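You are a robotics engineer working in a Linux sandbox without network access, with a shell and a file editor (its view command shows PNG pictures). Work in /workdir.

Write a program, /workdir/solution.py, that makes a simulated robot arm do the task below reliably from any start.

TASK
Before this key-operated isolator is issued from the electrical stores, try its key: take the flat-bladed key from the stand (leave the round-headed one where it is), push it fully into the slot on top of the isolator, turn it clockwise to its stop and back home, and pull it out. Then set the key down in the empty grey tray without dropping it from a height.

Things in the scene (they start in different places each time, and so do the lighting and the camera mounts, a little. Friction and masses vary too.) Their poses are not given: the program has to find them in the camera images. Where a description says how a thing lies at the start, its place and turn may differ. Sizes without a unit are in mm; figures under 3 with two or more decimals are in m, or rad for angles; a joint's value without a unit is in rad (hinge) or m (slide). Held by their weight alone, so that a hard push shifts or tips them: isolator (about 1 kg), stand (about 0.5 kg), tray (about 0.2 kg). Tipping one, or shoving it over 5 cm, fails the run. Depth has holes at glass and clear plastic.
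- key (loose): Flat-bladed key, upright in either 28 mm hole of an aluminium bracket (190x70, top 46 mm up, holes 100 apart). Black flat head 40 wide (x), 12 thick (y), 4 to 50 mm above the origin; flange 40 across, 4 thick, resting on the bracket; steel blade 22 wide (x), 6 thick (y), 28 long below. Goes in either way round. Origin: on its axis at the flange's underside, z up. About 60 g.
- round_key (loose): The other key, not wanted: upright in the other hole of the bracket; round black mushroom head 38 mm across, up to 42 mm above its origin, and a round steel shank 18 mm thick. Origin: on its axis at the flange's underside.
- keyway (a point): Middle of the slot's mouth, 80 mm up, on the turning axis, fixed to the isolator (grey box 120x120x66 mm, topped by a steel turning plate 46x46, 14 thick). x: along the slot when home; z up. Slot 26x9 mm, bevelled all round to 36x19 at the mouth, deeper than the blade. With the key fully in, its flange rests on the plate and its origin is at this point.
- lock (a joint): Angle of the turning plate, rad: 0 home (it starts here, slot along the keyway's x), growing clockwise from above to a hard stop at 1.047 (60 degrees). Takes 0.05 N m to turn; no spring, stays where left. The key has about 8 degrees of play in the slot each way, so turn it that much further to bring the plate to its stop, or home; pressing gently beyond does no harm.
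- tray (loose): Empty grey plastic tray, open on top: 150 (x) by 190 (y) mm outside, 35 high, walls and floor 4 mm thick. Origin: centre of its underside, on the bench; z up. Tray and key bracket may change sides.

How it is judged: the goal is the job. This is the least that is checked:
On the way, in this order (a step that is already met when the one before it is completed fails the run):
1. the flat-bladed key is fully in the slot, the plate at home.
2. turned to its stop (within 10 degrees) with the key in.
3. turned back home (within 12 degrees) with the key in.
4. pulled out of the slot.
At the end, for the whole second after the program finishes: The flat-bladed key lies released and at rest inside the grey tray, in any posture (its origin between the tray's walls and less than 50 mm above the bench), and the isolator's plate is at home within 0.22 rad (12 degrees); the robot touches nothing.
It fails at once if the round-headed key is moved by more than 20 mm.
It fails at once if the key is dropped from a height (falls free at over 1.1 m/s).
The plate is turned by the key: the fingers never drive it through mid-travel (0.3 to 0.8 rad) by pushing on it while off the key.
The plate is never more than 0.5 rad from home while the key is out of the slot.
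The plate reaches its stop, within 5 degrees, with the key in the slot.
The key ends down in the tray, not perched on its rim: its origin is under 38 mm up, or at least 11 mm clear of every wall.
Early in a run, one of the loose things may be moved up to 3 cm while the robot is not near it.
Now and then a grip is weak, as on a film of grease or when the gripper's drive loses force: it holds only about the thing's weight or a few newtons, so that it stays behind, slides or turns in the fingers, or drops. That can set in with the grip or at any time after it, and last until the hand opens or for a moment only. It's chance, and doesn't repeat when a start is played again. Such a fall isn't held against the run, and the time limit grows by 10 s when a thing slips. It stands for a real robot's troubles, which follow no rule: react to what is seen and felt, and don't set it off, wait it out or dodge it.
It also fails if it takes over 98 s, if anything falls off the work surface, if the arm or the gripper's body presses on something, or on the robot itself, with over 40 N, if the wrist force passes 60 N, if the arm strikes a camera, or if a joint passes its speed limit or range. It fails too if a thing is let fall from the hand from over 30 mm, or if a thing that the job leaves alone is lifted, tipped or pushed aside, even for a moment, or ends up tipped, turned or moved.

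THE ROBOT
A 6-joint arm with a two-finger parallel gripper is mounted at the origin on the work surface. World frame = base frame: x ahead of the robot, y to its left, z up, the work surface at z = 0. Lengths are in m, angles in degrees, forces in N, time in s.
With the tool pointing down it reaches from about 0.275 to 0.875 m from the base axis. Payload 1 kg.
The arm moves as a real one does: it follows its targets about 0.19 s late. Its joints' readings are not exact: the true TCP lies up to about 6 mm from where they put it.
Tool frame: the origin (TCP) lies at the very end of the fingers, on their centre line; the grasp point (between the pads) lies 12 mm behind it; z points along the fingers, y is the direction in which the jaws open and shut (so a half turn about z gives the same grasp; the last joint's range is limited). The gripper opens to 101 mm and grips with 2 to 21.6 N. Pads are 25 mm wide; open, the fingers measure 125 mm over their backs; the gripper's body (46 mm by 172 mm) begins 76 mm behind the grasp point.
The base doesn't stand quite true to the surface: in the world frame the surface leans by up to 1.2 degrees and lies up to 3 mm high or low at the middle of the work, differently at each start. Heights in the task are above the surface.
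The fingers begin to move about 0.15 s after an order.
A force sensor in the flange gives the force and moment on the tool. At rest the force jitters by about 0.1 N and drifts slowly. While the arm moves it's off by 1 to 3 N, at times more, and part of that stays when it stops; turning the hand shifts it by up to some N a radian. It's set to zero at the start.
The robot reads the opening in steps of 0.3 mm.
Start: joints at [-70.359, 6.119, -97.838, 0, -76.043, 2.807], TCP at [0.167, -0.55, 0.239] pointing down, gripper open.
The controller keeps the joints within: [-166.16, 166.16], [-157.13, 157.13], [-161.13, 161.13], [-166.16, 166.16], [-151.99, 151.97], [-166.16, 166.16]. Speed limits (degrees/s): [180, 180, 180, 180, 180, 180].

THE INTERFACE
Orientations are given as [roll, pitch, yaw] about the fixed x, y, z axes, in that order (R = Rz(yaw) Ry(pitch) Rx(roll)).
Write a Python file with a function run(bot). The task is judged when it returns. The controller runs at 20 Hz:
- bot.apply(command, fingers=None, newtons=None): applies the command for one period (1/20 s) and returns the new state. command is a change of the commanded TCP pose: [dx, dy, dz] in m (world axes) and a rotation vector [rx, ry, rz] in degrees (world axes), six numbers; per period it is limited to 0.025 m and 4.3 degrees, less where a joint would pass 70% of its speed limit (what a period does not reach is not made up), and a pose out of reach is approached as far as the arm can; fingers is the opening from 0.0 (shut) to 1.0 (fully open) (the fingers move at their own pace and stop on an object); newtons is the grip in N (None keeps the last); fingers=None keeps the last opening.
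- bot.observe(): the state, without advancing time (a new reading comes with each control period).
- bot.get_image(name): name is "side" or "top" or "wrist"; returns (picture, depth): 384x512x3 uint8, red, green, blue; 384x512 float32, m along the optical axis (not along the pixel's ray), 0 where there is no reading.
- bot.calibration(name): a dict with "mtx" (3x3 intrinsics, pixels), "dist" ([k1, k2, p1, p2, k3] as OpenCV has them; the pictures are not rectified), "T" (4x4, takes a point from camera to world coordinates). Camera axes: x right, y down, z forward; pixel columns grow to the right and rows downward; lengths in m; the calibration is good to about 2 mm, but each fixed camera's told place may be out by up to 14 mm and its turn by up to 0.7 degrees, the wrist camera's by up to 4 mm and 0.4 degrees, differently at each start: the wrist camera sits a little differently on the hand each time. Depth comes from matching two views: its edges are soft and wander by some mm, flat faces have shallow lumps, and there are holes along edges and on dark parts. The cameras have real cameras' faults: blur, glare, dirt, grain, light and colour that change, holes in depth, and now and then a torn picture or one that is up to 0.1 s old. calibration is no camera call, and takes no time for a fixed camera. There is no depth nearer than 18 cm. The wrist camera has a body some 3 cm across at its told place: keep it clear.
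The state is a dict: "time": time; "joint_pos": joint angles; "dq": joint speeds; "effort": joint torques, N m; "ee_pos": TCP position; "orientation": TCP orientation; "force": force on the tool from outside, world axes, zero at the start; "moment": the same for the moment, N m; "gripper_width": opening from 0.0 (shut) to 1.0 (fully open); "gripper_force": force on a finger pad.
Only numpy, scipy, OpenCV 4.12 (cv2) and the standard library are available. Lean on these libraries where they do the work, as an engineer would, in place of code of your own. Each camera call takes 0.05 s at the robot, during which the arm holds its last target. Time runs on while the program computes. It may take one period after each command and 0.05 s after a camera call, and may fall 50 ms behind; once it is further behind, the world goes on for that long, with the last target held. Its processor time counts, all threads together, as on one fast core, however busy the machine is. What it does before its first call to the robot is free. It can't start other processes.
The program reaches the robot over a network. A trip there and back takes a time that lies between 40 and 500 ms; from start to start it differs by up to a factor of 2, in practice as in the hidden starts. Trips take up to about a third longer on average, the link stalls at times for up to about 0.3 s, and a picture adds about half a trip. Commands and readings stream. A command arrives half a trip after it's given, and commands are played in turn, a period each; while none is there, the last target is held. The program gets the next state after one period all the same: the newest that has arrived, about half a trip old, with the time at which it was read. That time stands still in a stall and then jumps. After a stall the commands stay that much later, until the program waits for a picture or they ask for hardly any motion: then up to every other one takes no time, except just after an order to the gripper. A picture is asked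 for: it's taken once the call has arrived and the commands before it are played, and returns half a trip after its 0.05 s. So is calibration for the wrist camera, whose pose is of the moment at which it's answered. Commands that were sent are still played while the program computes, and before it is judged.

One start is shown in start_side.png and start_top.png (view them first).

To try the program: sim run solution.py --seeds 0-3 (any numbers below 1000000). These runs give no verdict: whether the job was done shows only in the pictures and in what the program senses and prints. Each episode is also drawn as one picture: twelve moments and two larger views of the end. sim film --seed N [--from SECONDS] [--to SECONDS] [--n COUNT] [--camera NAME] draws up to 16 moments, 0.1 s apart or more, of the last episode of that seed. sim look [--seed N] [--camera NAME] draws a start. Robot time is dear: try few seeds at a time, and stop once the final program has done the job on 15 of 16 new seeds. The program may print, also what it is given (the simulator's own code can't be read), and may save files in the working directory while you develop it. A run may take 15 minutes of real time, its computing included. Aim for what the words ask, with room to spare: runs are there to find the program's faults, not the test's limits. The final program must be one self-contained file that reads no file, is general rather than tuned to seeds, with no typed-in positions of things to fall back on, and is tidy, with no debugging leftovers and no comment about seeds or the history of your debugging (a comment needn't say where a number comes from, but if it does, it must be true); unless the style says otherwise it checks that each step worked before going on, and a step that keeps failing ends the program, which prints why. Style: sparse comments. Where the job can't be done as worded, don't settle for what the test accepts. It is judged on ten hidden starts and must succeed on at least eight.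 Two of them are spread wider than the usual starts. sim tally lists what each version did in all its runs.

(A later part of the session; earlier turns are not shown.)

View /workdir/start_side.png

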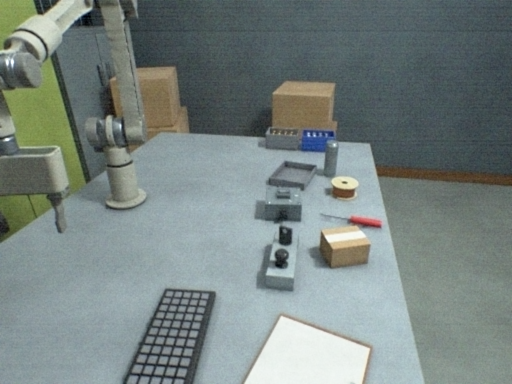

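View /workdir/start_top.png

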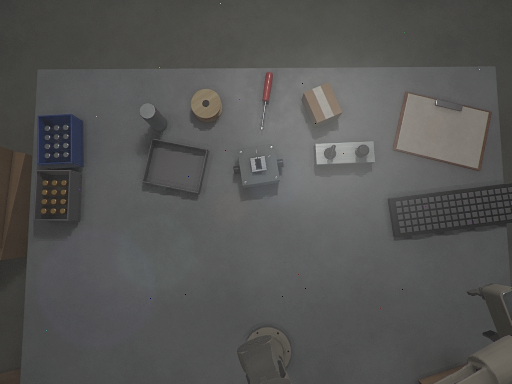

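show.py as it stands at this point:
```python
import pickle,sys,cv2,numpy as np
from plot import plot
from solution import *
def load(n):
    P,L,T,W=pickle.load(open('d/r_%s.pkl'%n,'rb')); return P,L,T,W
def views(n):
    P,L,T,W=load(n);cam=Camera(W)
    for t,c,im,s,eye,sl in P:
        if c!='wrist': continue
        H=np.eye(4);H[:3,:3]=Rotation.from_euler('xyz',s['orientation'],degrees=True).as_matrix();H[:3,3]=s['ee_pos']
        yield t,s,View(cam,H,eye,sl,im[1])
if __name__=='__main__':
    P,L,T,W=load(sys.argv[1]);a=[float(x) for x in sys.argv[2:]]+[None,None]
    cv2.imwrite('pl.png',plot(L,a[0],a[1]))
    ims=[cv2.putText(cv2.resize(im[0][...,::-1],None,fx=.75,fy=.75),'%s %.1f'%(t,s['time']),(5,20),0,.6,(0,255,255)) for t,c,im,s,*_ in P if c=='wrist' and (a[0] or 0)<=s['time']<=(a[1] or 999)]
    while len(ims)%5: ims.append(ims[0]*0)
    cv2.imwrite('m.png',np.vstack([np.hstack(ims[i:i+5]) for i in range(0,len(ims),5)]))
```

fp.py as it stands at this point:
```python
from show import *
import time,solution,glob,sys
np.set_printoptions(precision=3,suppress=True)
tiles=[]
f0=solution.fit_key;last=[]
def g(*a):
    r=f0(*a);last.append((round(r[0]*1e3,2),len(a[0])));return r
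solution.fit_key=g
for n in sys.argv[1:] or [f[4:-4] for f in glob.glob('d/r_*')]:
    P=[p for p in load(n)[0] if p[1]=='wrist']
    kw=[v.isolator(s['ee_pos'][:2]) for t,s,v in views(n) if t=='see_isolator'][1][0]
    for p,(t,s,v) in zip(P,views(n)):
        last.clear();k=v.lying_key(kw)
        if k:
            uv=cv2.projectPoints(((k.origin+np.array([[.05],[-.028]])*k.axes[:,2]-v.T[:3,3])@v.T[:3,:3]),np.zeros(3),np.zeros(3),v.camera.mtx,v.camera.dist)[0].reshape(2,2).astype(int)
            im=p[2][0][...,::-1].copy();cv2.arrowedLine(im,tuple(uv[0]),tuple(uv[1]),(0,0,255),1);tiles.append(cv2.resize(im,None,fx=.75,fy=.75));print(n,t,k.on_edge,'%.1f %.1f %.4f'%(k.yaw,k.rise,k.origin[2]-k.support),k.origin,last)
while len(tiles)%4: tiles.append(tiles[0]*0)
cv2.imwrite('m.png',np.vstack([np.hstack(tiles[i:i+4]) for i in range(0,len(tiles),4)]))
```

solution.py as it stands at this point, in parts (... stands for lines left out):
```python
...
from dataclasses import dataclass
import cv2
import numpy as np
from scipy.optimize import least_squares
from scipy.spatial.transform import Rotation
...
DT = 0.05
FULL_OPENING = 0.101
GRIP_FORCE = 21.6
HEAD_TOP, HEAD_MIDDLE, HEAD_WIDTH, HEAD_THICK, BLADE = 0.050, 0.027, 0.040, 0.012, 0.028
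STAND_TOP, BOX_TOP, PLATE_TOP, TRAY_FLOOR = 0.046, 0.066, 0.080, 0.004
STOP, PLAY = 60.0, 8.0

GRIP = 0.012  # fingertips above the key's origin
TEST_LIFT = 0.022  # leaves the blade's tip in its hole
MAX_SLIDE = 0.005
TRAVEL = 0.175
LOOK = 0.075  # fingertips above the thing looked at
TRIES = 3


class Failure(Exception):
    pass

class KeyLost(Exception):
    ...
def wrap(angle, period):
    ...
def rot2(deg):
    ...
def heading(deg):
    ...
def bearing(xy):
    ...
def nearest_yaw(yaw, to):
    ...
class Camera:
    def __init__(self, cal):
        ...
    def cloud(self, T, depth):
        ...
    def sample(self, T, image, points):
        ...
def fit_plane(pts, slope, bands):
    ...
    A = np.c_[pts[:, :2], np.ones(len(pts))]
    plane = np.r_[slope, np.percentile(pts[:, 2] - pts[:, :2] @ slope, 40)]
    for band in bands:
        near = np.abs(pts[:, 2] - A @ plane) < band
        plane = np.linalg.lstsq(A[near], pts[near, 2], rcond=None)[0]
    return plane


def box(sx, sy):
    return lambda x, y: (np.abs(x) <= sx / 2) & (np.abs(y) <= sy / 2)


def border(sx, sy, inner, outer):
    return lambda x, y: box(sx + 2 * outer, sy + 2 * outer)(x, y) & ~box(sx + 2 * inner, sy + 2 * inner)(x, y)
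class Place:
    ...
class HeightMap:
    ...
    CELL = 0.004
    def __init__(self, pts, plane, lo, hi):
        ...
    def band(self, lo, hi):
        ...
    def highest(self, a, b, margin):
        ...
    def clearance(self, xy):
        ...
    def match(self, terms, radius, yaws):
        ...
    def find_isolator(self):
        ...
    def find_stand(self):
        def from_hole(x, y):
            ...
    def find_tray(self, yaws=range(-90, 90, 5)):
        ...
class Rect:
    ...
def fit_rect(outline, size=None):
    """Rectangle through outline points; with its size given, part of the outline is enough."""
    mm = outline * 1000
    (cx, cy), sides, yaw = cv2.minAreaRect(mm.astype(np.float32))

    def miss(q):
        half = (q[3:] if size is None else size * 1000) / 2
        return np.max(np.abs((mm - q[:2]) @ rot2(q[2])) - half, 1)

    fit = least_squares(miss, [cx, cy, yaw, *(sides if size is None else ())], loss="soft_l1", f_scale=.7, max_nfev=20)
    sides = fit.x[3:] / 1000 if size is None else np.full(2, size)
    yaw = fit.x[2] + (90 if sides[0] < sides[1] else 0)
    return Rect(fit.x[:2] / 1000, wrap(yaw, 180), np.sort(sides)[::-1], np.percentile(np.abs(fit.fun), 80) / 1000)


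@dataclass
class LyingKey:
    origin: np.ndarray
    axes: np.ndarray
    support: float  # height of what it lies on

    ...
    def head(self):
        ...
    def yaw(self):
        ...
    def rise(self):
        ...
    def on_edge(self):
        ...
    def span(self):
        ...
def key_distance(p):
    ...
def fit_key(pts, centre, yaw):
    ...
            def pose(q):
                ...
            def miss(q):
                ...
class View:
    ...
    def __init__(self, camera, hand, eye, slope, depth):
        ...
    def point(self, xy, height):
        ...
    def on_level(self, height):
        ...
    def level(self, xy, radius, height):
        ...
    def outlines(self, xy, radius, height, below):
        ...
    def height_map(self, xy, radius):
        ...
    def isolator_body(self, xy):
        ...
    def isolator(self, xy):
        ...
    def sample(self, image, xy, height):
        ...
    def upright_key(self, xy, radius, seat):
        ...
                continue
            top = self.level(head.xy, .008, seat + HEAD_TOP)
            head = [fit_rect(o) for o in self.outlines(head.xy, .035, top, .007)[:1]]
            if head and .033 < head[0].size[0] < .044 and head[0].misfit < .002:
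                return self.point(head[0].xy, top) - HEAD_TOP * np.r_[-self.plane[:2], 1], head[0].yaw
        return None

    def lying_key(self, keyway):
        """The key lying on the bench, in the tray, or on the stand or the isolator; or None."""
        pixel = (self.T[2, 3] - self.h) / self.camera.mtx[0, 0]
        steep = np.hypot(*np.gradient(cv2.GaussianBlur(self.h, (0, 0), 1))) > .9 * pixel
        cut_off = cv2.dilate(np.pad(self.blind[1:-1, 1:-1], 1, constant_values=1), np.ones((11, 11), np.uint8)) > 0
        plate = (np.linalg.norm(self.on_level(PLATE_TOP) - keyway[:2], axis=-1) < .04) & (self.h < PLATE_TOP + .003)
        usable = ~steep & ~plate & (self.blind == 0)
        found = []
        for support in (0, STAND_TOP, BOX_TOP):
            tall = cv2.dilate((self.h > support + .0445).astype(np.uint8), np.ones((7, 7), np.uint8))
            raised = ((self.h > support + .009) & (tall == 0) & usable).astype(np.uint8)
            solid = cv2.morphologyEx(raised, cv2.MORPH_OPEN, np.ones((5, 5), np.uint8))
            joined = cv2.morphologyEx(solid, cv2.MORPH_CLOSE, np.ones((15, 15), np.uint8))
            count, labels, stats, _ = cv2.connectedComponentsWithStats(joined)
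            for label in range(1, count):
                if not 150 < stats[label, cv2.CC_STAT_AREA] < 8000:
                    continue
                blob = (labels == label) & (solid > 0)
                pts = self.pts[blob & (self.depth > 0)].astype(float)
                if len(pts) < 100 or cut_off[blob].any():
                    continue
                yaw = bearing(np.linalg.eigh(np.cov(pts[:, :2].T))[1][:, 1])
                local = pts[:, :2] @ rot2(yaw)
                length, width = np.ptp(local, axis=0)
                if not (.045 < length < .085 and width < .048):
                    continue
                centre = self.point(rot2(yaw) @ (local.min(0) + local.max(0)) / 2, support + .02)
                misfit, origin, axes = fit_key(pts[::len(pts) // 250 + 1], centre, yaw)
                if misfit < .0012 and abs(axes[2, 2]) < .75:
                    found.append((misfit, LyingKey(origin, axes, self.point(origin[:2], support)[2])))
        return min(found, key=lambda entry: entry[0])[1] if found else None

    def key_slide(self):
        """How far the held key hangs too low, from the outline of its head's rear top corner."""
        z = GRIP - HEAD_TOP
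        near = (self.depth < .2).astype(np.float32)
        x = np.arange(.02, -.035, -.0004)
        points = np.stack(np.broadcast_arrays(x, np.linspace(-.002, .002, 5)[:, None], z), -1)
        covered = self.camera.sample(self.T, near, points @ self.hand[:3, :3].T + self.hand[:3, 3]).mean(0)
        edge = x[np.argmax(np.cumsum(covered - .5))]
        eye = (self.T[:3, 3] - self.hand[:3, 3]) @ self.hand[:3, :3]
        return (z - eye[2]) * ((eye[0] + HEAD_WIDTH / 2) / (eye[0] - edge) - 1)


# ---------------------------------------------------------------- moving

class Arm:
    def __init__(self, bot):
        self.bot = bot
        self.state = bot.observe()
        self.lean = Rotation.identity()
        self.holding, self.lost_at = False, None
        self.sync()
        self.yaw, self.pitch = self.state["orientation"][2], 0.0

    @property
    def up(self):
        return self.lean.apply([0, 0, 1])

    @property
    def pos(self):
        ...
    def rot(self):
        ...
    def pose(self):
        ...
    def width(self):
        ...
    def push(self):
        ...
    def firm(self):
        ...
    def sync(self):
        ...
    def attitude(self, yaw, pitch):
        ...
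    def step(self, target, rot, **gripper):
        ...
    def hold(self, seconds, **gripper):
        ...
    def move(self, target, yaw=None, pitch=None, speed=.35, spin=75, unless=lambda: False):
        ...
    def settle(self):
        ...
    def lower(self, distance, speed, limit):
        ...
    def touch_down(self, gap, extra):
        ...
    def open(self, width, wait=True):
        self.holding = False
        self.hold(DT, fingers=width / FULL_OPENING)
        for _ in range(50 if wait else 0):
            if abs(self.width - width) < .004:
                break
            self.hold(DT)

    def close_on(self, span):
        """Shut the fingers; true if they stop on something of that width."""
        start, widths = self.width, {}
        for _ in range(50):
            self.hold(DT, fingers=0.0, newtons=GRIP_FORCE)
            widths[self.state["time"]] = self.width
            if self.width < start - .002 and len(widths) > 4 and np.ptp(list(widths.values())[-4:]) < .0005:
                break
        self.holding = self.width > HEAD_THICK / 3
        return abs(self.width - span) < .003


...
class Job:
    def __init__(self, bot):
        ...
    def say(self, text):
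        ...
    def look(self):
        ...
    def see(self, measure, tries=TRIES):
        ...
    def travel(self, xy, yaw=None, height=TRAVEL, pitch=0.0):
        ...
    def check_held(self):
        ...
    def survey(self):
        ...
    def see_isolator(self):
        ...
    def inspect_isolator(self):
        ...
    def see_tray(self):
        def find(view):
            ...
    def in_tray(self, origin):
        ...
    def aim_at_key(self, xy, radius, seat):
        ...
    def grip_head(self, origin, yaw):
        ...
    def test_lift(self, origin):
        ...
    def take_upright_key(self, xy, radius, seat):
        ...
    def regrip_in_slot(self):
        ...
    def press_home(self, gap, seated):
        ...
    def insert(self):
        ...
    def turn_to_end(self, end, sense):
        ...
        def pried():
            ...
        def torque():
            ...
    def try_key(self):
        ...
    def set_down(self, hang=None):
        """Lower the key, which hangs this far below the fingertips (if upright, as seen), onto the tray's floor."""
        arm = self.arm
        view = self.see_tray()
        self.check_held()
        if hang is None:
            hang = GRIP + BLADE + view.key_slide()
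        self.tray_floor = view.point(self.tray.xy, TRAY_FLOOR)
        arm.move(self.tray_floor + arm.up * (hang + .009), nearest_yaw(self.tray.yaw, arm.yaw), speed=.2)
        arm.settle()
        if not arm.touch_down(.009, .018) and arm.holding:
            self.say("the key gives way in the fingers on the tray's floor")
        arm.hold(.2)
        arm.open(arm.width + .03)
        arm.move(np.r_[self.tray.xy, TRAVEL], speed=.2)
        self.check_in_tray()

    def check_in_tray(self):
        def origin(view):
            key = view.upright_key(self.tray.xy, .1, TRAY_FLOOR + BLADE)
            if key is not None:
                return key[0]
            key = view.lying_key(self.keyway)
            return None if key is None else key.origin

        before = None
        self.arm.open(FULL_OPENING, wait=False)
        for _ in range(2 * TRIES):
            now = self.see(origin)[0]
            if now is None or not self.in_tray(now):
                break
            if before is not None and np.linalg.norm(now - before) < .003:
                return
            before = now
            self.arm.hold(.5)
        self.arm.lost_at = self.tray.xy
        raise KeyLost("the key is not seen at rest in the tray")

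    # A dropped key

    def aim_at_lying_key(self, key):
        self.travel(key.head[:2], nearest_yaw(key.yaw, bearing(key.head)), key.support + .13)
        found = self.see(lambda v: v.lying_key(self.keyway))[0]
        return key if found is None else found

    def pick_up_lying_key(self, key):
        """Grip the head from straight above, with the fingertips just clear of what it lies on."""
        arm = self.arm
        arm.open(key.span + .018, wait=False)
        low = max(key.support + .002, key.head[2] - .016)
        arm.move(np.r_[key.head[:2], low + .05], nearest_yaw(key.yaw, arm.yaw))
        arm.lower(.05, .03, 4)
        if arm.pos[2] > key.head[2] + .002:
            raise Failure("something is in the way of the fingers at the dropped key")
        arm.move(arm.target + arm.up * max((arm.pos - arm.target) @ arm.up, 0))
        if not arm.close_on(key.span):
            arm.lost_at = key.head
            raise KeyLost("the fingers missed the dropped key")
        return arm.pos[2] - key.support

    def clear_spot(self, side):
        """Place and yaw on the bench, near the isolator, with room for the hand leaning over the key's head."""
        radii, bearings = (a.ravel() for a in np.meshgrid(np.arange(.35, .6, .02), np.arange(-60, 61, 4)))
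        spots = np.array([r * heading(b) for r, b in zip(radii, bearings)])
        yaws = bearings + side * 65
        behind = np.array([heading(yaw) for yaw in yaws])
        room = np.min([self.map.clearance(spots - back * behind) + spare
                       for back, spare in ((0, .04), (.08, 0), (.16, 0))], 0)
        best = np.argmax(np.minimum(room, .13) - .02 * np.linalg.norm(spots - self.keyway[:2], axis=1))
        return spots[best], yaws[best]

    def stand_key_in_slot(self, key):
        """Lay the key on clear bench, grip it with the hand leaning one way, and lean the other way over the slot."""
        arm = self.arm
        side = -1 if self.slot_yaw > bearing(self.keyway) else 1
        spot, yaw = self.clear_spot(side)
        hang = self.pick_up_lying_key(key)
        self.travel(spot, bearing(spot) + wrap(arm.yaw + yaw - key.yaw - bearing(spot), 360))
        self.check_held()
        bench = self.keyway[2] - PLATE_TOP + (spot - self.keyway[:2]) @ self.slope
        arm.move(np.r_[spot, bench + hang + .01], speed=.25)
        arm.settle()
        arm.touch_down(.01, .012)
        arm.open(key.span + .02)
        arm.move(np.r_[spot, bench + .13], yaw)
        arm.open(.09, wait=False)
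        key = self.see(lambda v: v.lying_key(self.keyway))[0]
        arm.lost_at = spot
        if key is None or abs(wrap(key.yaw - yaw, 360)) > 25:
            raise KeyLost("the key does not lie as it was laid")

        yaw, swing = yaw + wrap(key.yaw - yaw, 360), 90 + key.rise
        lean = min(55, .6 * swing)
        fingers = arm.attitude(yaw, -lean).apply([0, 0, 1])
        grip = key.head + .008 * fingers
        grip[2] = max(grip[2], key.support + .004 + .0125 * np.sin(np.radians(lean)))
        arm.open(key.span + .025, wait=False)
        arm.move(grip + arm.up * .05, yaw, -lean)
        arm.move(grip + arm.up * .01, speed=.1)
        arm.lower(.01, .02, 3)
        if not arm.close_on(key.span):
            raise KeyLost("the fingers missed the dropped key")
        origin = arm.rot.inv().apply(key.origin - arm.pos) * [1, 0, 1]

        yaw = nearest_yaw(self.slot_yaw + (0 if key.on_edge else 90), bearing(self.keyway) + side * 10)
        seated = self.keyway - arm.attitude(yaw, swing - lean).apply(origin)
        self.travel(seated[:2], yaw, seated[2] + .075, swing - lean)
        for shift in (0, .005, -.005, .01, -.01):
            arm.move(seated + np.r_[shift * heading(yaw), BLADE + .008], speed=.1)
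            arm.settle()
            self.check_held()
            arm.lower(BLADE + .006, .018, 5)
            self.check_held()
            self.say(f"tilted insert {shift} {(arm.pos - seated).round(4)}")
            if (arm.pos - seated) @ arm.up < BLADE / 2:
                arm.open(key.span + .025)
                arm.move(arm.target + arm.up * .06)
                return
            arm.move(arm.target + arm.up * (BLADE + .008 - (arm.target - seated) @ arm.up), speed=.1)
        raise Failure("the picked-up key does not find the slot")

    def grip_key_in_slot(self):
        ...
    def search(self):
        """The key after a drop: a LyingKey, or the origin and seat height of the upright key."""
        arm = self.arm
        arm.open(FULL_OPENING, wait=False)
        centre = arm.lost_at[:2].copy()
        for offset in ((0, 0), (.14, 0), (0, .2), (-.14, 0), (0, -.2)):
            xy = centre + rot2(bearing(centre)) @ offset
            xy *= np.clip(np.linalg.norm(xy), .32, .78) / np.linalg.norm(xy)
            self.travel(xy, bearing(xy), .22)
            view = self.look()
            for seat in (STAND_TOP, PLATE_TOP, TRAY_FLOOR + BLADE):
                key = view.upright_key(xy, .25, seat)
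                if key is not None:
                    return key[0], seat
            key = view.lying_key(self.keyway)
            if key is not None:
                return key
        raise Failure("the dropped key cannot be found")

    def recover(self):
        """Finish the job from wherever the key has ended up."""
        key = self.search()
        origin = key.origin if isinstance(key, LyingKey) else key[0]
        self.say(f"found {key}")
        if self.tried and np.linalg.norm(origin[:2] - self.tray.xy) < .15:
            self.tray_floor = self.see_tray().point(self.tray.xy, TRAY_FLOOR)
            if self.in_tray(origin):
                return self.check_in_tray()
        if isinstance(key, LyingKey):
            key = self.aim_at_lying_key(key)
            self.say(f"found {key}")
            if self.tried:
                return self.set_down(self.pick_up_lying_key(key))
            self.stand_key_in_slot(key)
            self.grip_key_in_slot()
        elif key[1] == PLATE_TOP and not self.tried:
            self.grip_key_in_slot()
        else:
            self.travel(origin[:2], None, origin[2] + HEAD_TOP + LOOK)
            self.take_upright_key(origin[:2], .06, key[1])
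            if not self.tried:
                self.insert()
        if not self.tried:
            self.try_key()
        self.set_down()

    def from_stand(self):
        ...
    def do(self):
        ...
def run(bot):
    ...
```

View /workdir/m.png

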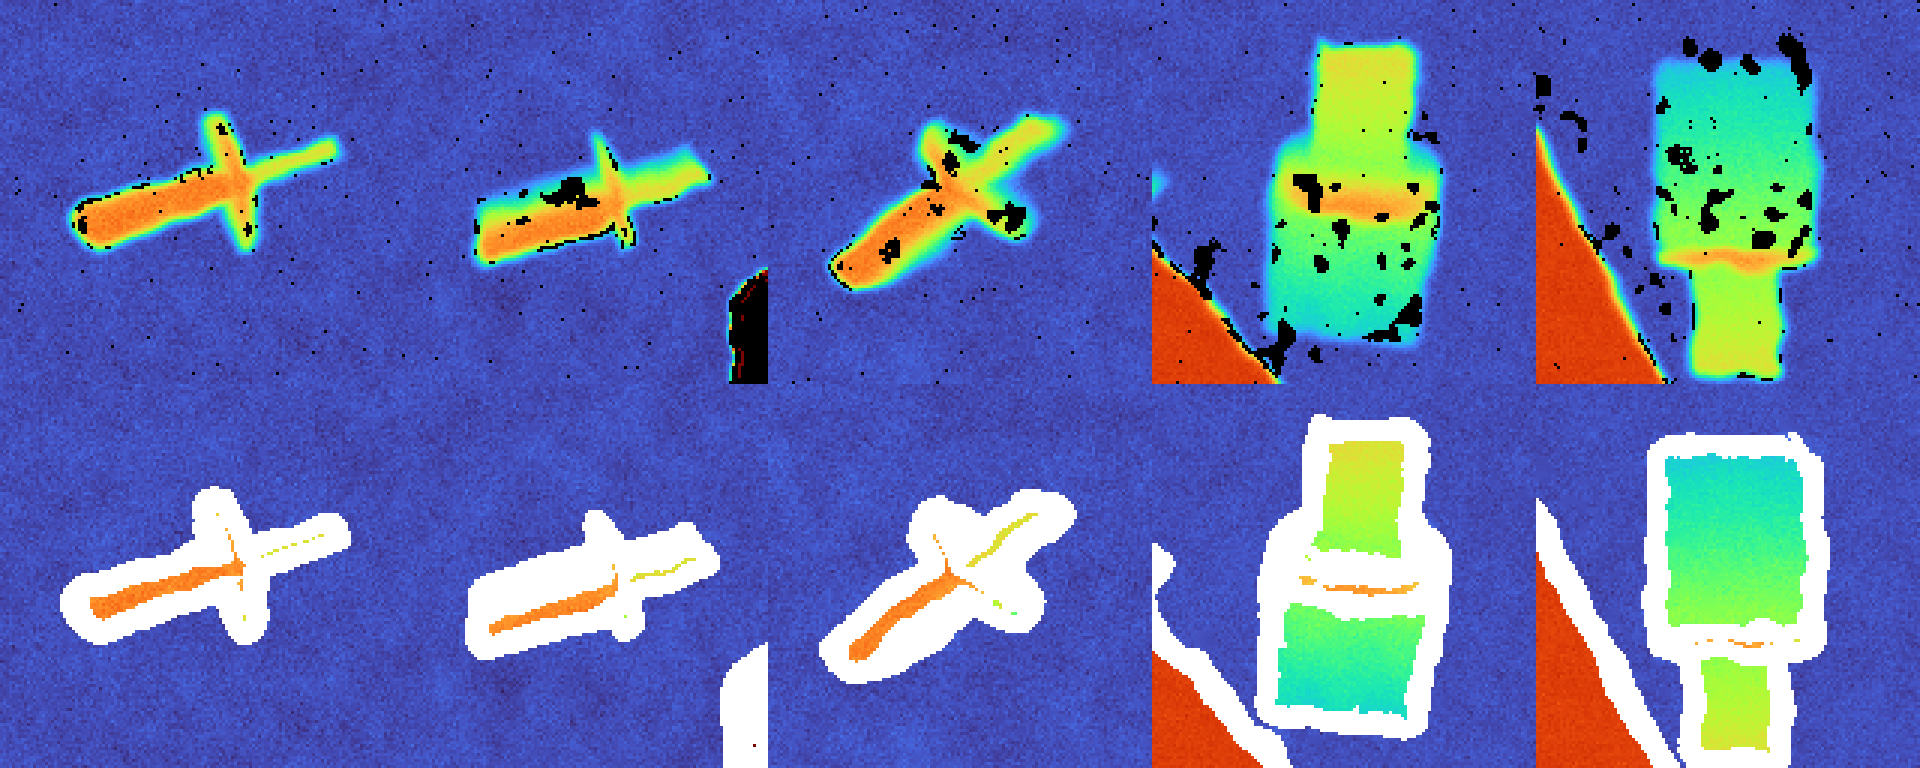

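```bash
cd /workdir; cat > edit.py <<'E'
s=open('solution.py').read()
def between(a,b,new):
    global s
    i=s.index(a);j=s.index(b,i) if b else len(s);s=s[:i]+new+s[j:]
def rep(a,b):
    global s
    assert s.count(a)==1,a
    s=s.replace(a,b)
between("    def lying_key(self","    def key_slide",'''    def lying_key(self, keyway):
        """The key lying on the bench, in the tray, or on the stand or the isolator; or None."""
        pixel = (self.T[2, 3] - self.h) / self.camera.mtx[0, 0]
        flat = np.hypot(*np.gradient(cv2.GaussianBlur(self.h, (0, 0), 1))) < .9 * pixel
        crest = (self.h > cv2.dilate(self.h, square(5)) - .006) & (self.depth > 0)
        cut_off = cv2.dilate(np.pad(self.blind[1:-1, 1:-1], 1, constant_values=1), square(11)) > 0
        plate = (np.linalg.norm(self.on_level(PLATE_TOP) - keyway[:2], axis=-1) < .04) & (self.h < PLATE_TOP + .003)
        found = []
        for support in (0, STAND_TOP, BOX_TOP):
            tall = cv2.dilate((self.h > support + .0445).astype(np.uint8), square(9)) > 0
            raised = (self.h > support + .009) & ~tall & ~plate & (self.blind == 0)
            # The flat faces alone part the key from a wall that it touches.
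            for mask, gap in ((raised, 1), (raised & flat, 25)):
                mask = cv2.morphologyEx(mask.astype(np.uint8), cv2.MORPH_OPEN, square(5))
                count, labels, stats, _ = cv2.connectedComponentsWithStats(
                    cv2.morphologyEx(mask, cv2.MORPH_CLOSE, square(gap)))
                for label in range(1, count):
                    if 400 < stats[label, cv2.CC_STAT_AREA] < 9000:
                        blob = (labels == label) & (mask > 0)
                        if not cut_off[blob].any():
                            found += self.keys_in(self.pts[blob & crest].astype(float), support)
        return min(found, key=lambda key: key.misfit, default=None)

    def keys_in(self, pts, support):
        if len(pts) < 100:
            return []
        yaw = bearing(np.linalg.eigh(np.cov(pts[:, :2].T))[1][:, 1])
        local = pts[:, :2] @ rot2(yaw)
        length, width = np.ptp(local, axis=0)
        if not (.06 < length < .088 and .024 < width < .05):
            return []
        centre = self.point(rot2(yaw) @ (local.min(0) + local.max(0)) / 2, support + .02)
        misfit, origin, axes = fit_key(pts[::len(pts) // 250 + 1], centre, yaw)
        if misfit > .0012 or abs(axes[2, 2]) > .75:
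            return []
        return [LyingKey(origin, axes, self.point(origin[:2], support)[2], misfit)]

    def pinch(self, key):
        """Place, hand yaw and span of the grip from above that leaves the fingers most room; or None."""
        pts = self.pts[self.depth > 0]
        pts = pts[(np.linalg.norm(pts[:, :2] - key.origin[:2], axis=1) < .12) & (pts[:, 2] > key.support + .008)]
        along, across = ((pts[:, :2] - key.origin[:2]) @ rot2(key.yaw)).T
        others = pts[(np.abs(along + .011) > .044) | (np.abs(across) > .025) | (pts[:, 2] > key.support + .044), :2]
        grips = [(HEAD_MIDDLE, 0, key.span), (.038, 0, key.span), (-.018, 0, .006 if key.on_edge else .022),
                 (.011, 90, HEAD_TOP + BLADE)]
        options = []
        for rank, (z, turn, span) in enumerate(grips):
            xy = (key.origin + z * key.axes[:, 2])[:2]
            x, y = np.abs((others - xy) @ rot2(key.yaw + turn)).T
            room = np.maximum(x - .0125, np.abs(y - span / 2 - PINCH_GAP - .006) - .006)
            room = np.sort(room)[5] if len(room) > 5 else np.inf
            options.append((min(room, .005) - .0005 * rank, xy, key.yaw + turn, span))
        room, *grip = max(options, key=lambda option: option[0])
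        return grip if room > -.002 else None

''')
rep('''    support: float  # height of what it lies on
''','''    support: float  # world z of what it lies on
    misfit: float
''')
rep('''def box(sx, sy):''','''def square(n):
    return np.ones((n, n), np.uint8)


def box(sx, sy):''')
import re
s=re.sub(r'np\.ones\(\((\d+), \1\), np\.uint8\)',r'square(\1)',s)
rep("TRAVEL = 0.175\n","PINCH_GAP = 0.006  # between each open finger and a lying key\nTRAVEL = 0.175\n")
between("    def aim_at_lying_key","    def clear_spot",'''    def pick_up_lying_key(self, key):
        """Grip it from straight above; returns it as last seen, and the fingertips' height above its support."""
        arm = self.arm
        self.travel(key.head[:2], nearest_yaw(key.yaw, bearing(key.head)), key.support + .16)
        closer, view = self.see(lambda v: v.lying_key(self.keyway))
        key = closer or key
        pinch = view.pinch(key)
        if pinch is None:
            raise Failure("there is no room for the fingers at the dropped key")
        xy, yaw, span = pinch
        self.say(f"{key} {pinch}")
        arm.open(span + 2 * PINCH_GAP, wait=False)
        if abs(wrap(yaw - arm.yaw, 180)) > 20:
            arm.move(np.r_[xy, arm.target[2]], nearest_yaw(yaw, bearing(xy)))
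        arm.move(np.r_[xy, key.support + .055], nearest_yaw(yaw, arm.yaw))
        arm.settle()
        arm.lower(.051, .025, 3)
        arm.lost_at = key.head
        if arm.pos[2] > key.support + .015:
            arm.move(arm.target + arm.up * .06)
            raise KeyLost("the fingers met something on the way down")
        arm.move(arm.target + arm.up * max((arm.pos - arm.target) @ arm.up, 0))
        if not arm.close_on(span, .006):
            raise KeyLost("the fingers missed the dropped key")
        return key, arm.pos[2] - key.support

''')
rep("def close_on(self, span):","def close_on(self, span, tolerance=.003):")
rep("return abs(self.width - span) < .003","return self.holding and abs(self.width - span) < tolerance")
rep("hang = self.pick_up_lying_key(key)\n","key, hang = self.pick_up_lying_key(key)\n")
rep('''        arm.open(key.span + .02)
        arm.move(np.r_[spot, bench + .13], yaw)
        arm.open(.09, wait=False)
''','''        arm.open(min(arm.width + .02, FULL_OPENING))
        arm.move(np.r_[spot, bench + .07])
        arm.open(FULL_OPENING, wait=False)
        arm.move(np.r_[spot, bench + .15], yaw)
''')
rep('''            key = self.aim_at_lying_key(key)
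            self.say(f"found {key}")
''','')
rep("self.set_down(self.pick_up_lying_key(key))","self.set_down(self.pick_up_lying_key(key)[1])")
rep("arm.open(arm.width + .03)","arm.open(min(arm.width + .03, FULL_OPENING))")
rep('''        arm.open(FULL_OPENING, wait=False)
        centre = arm''','''        arm.move(np.r_[arm.target[:2], max(arm.target[2], TRAVEL)])
        arm.open(FULL_OPENING, wait=False)
        centre = arm''')
open('solution.py','w').write(s)
E
python3 edit.py; rm d/r_27985.pkl d/r_13291.pkl d/r_15254.pkl d/r_99526.pkl; sed -i 's/,k.origin,last)/,k.origin,last,v.pinch(k))/' fp.py; time python3 fp.py
```

```text
k12 search False -104.5 17.2 0.0204 [ 0.685 -0.149  0.029] [(np.float64(0.7), 240), (np.float64(0.63), 232)] [array([ 0.694, -0.114]), np.float64(-104.4895551949252), 0.04]
k12 aim_at_lying_key False -105.1 16.8 0.0198 [ 0.685 -0.149  0.027] [(np.float64(0.59), 238), (np.float64(0.56), 239)] [array([ 0.695, -0.114]), np.float64(-105.12801112626822), 0.04]
k14 search True -45.5 -0.7 0.0193 [0.63  0.278 0.019] [(np.float64(0.74), 223)] [array([0.611, 0.297]), np.float64(-45.48146289814909), 0.012]
k14 search True -43.3 1.1 0.0193 [0.63  0.275 0.019] [(np.float64(0.71), 208)] [array([0.61 , 0.294]), np.float64(-43.34234269475939), 0.012]
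k14 search True -43.3 0.9 0.0197 [0.63  0.275 0.021] [(np.float64(0.68), 203)] [array([0.61 , 0.293]), np.float64(-43.29394634722616), 0.012]
k13 search False 46.9 16.4 0.0209 [ 0.556 -0.163  0.02 ] [(np.float64(0.77), 237), (np.float64(0.61), 230)] [array([ 0.568, -0.15 ]), np.float64(46.926927119681146), 0.022]
k13 aim_at_lying_key False 39.4 17.1 0.0208 [ 0.556 -0.164  0.02 ] [(np.float64(0.56), 238), (np.float64(0.5), 233)] [array([ 0.569, -0.153]), np.float64(39.41658956302473), 0.022]
k13 aim_at_lying_key False 38.4 16.9 0.0205 [ 0.556 -0.164  0.02 ] [(np.float64(0.58), 237), (np.float64(0.54), 246)] [array([ 0.569, -0.153]), np.float64(38.39286627320445), 0.022]
k13 aim_at_lying_key False 40.3 17.0 0.0202 [ 0.555 -0.165  0.02 ] [(np.float64(0.53), 235), (np.float64(0.53), 248)] [array([ 0.569, -0.154]), np.float64(40.28199063806918), 0.022]

real	0m4.851s
user	0m5.161s
sys	0m0.200s
```

```bash
cd /workdir; (cat solution.py harness.py drop.py; echo "DELAY=(8,42);AFTER='test_lift'") > t.py; sim run t.py --seeds 12-14 | grep -v '^   *\[.*\],$'
```

```text
seed 12: ran (79.86 s, 0.79 s of it while the program computed)
  peaks (forces smoothed over 0.04 s; joint_speed as a share of its limit): {'wrist_N': 8.15, 'joint_speed': 0.58}
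  printed:
    forced drop {'n': 18, 'delay': 18} 16.3167
     17.5 s: the key has dropped
     19.7 s: found LyingKey(origin=array([ 0.71000006, -0.13656497,  0.02876398]), axes=array([[ 0.71107943,  0.20980764, -0.67107883],
           [-0.0022008 , -0.95377247, -0.30052162]]), support=np.float64(0.008517770657399363), misfit=np.float64(0.0005694534233454966))
     21.7 s: LyingKey(origin=array([ 0.71038336, -0.1363168 ,  0.02867629]), axes=array([[ 0.74116795,  0.22429644, -0.63274101],
           [ 0.02966004, -0.95255362, -0.30292222]]), support=np.float64(0.008056351283389777), misfit=np.float64(0.0004848836351133239)) [array([ 0.7217727 , -0.14914459]), np.float64(-48.399261792839084), 0.022]
     46.6 s: tilted insert 0 [0.0007 0.0002 0.0026]
     55.1 s: key pressed in with 6.8 N, fingertips 12.0 mm above the plate
     59.7 s: end of travel felt (0.04 N m) at 10.5 degrees past it
     64.5 s: end of travel felt (0.12 N m) at 10.5 degrees past it
     67.8 s: key pulled out, plate 0.6 degrees from home
     78.3 s: the key is tried and rests in the tray
    d/r_13291.pkl
seed 13: ran (86.53 s, 0.85 s of it while the program computed)
  peaks (forces smoothed over 0.04 s; joint_speed as a share of its limit): {'wrist_N': 8.29, 'joint_speed': 0.52}
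  printed:
    forced drop {'n': 21, 'delay': 21} 18.2083
     19.5 s: the key has dropped
     22.1 s: found LyingKey(origin=array([ 0.60277645, -0.15523664,  0.01950646]), axes=array([[ 0.99615287,  0.00696918, -0.08735494],
           [-0.01809589, -0.95898908, -0.28286479]]), support=np.float64(-0.0008655151222689578), misfit=np.float64(0.0005979263878062694))
     24.9 s: LyingKey(origin=array([ 0.60264535, -0.15445565,  0.01963997]), axes=array([[ 0.99941244,  0.0243904 , -0.02408059],
           [ 0.01652087, -0.95837305, -0.28504062]]), support=np.float64(-0.0009910785822121937), misfit=np.float64(0.0005869126917743433)) [array([ 0.60199518, -0.1285839 ]), np.float64(-88.56041823937021), 0.04]
     52.2 s: tilted insert 0 [-0.0003  0.0004  0.0025]
     60.9 s: key pressed in with 5.8 N, fingertips 11.9 mm above the plate
     65.5 s: end of travel felt (0.03 N m) at 10.5 degrees past it
     70.3 s: end of travel felt (0.10 N m) at 10.5 degrees past it
     74.2 s: key pulled out, plate 0.6 degrees from home
     84.8 s: the key is tried and rests in the tray
    d/r_15254.pkl
seed 14: ran (79.28 s, 0.8 s of it while the program computed)
  peaks (forces smoothed over 0.04 s; joint_speed as a share of its limit): {'wrist_N': 9.14, 'joint_speed': 0.56}
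  printed:
    forced drop {'n': 22, 'delay': 22} 16.6083
     17.8 s: the key has dropped
     20.0 s: found LyingKey(origin=array([0.58095848, 0.34608062, 0.02028856]), axes=array([[-0.8609492 ,  0.1512143 , -0.48569611],
           [-0.00133623, -0.95546504, -0.29510129]]), support=np.float64(-0.0006054812247465475), misfit=np.float64(0.000648814852392017))
     22.0 s: LyingKey(origin=array([0.58093985, 0.34442171, 0.01931545]), axes=array([[-0.89650415,  0.15973377, -0.41323774],
           [-0.03649669, -0.95619909, -0.29043295]]), support=np.float64(-0.0013530483771281654), misfit=np.float64(0.0005313978453563161)) [array([0.56978243, 0.32111892]), np.float64(64.41481168869224), 0.04]
     47.3 s: tilted insert 0 [ 0.0005 -0.0003  0.0024]
     55.5 s: key pressed in with 6.1 N, fingertips 12.0 mm above the plate
     60.0 s: end of travel felt (0.06 N m) at 10.5 degrees past it
     64.8 s: end of travel felt (0.12 N m) at 10.5 degrees past it
     68.1 s: key pulled out, plate -0.1 degrees from home
     77.7 s: the key is tried and rests in the tray
    d/r_99526.pkl
seed 12 drawn, picture: /workdir/pics/film_32_12.png
seed 13 drawn, picture: /workdir/pics/film_32_13.png
seed 14 drawn, picture: /workdir/pics/film_32_14.png
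3 run
```

View /workdir/pics/film_32_12.png

```bash
cd /workdir; python3 show.py 15254 50; sim film --seed 12 --from 24 --to 52 --n 16 --camera side
```

View /workdir/pl.png

View /workdir/pics/part_2_12.png

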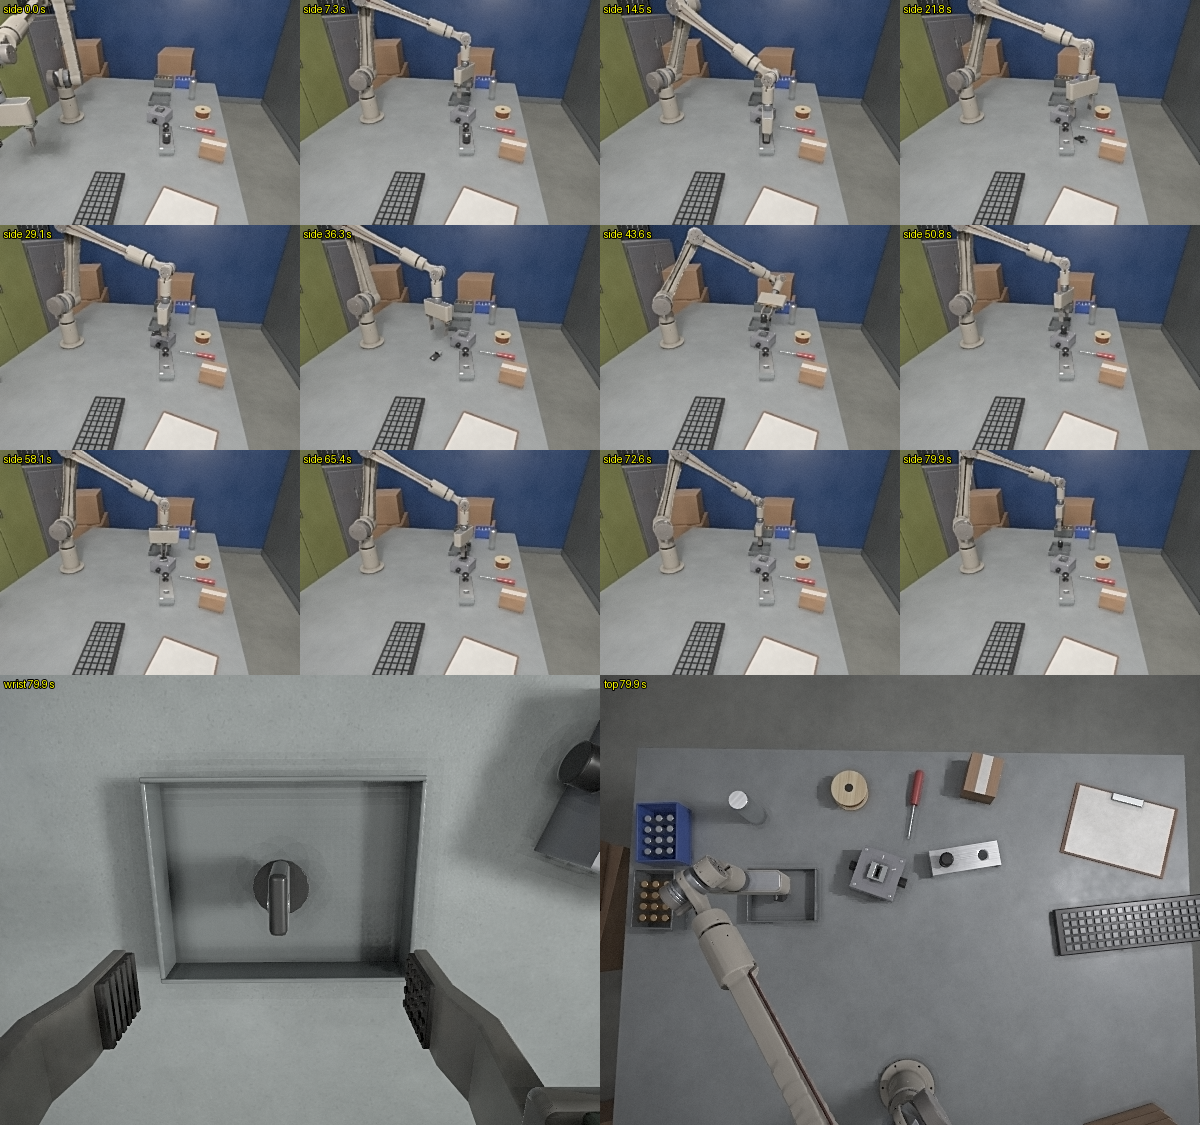

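```text
picture: /workdir/pics/part_2_12.png
```

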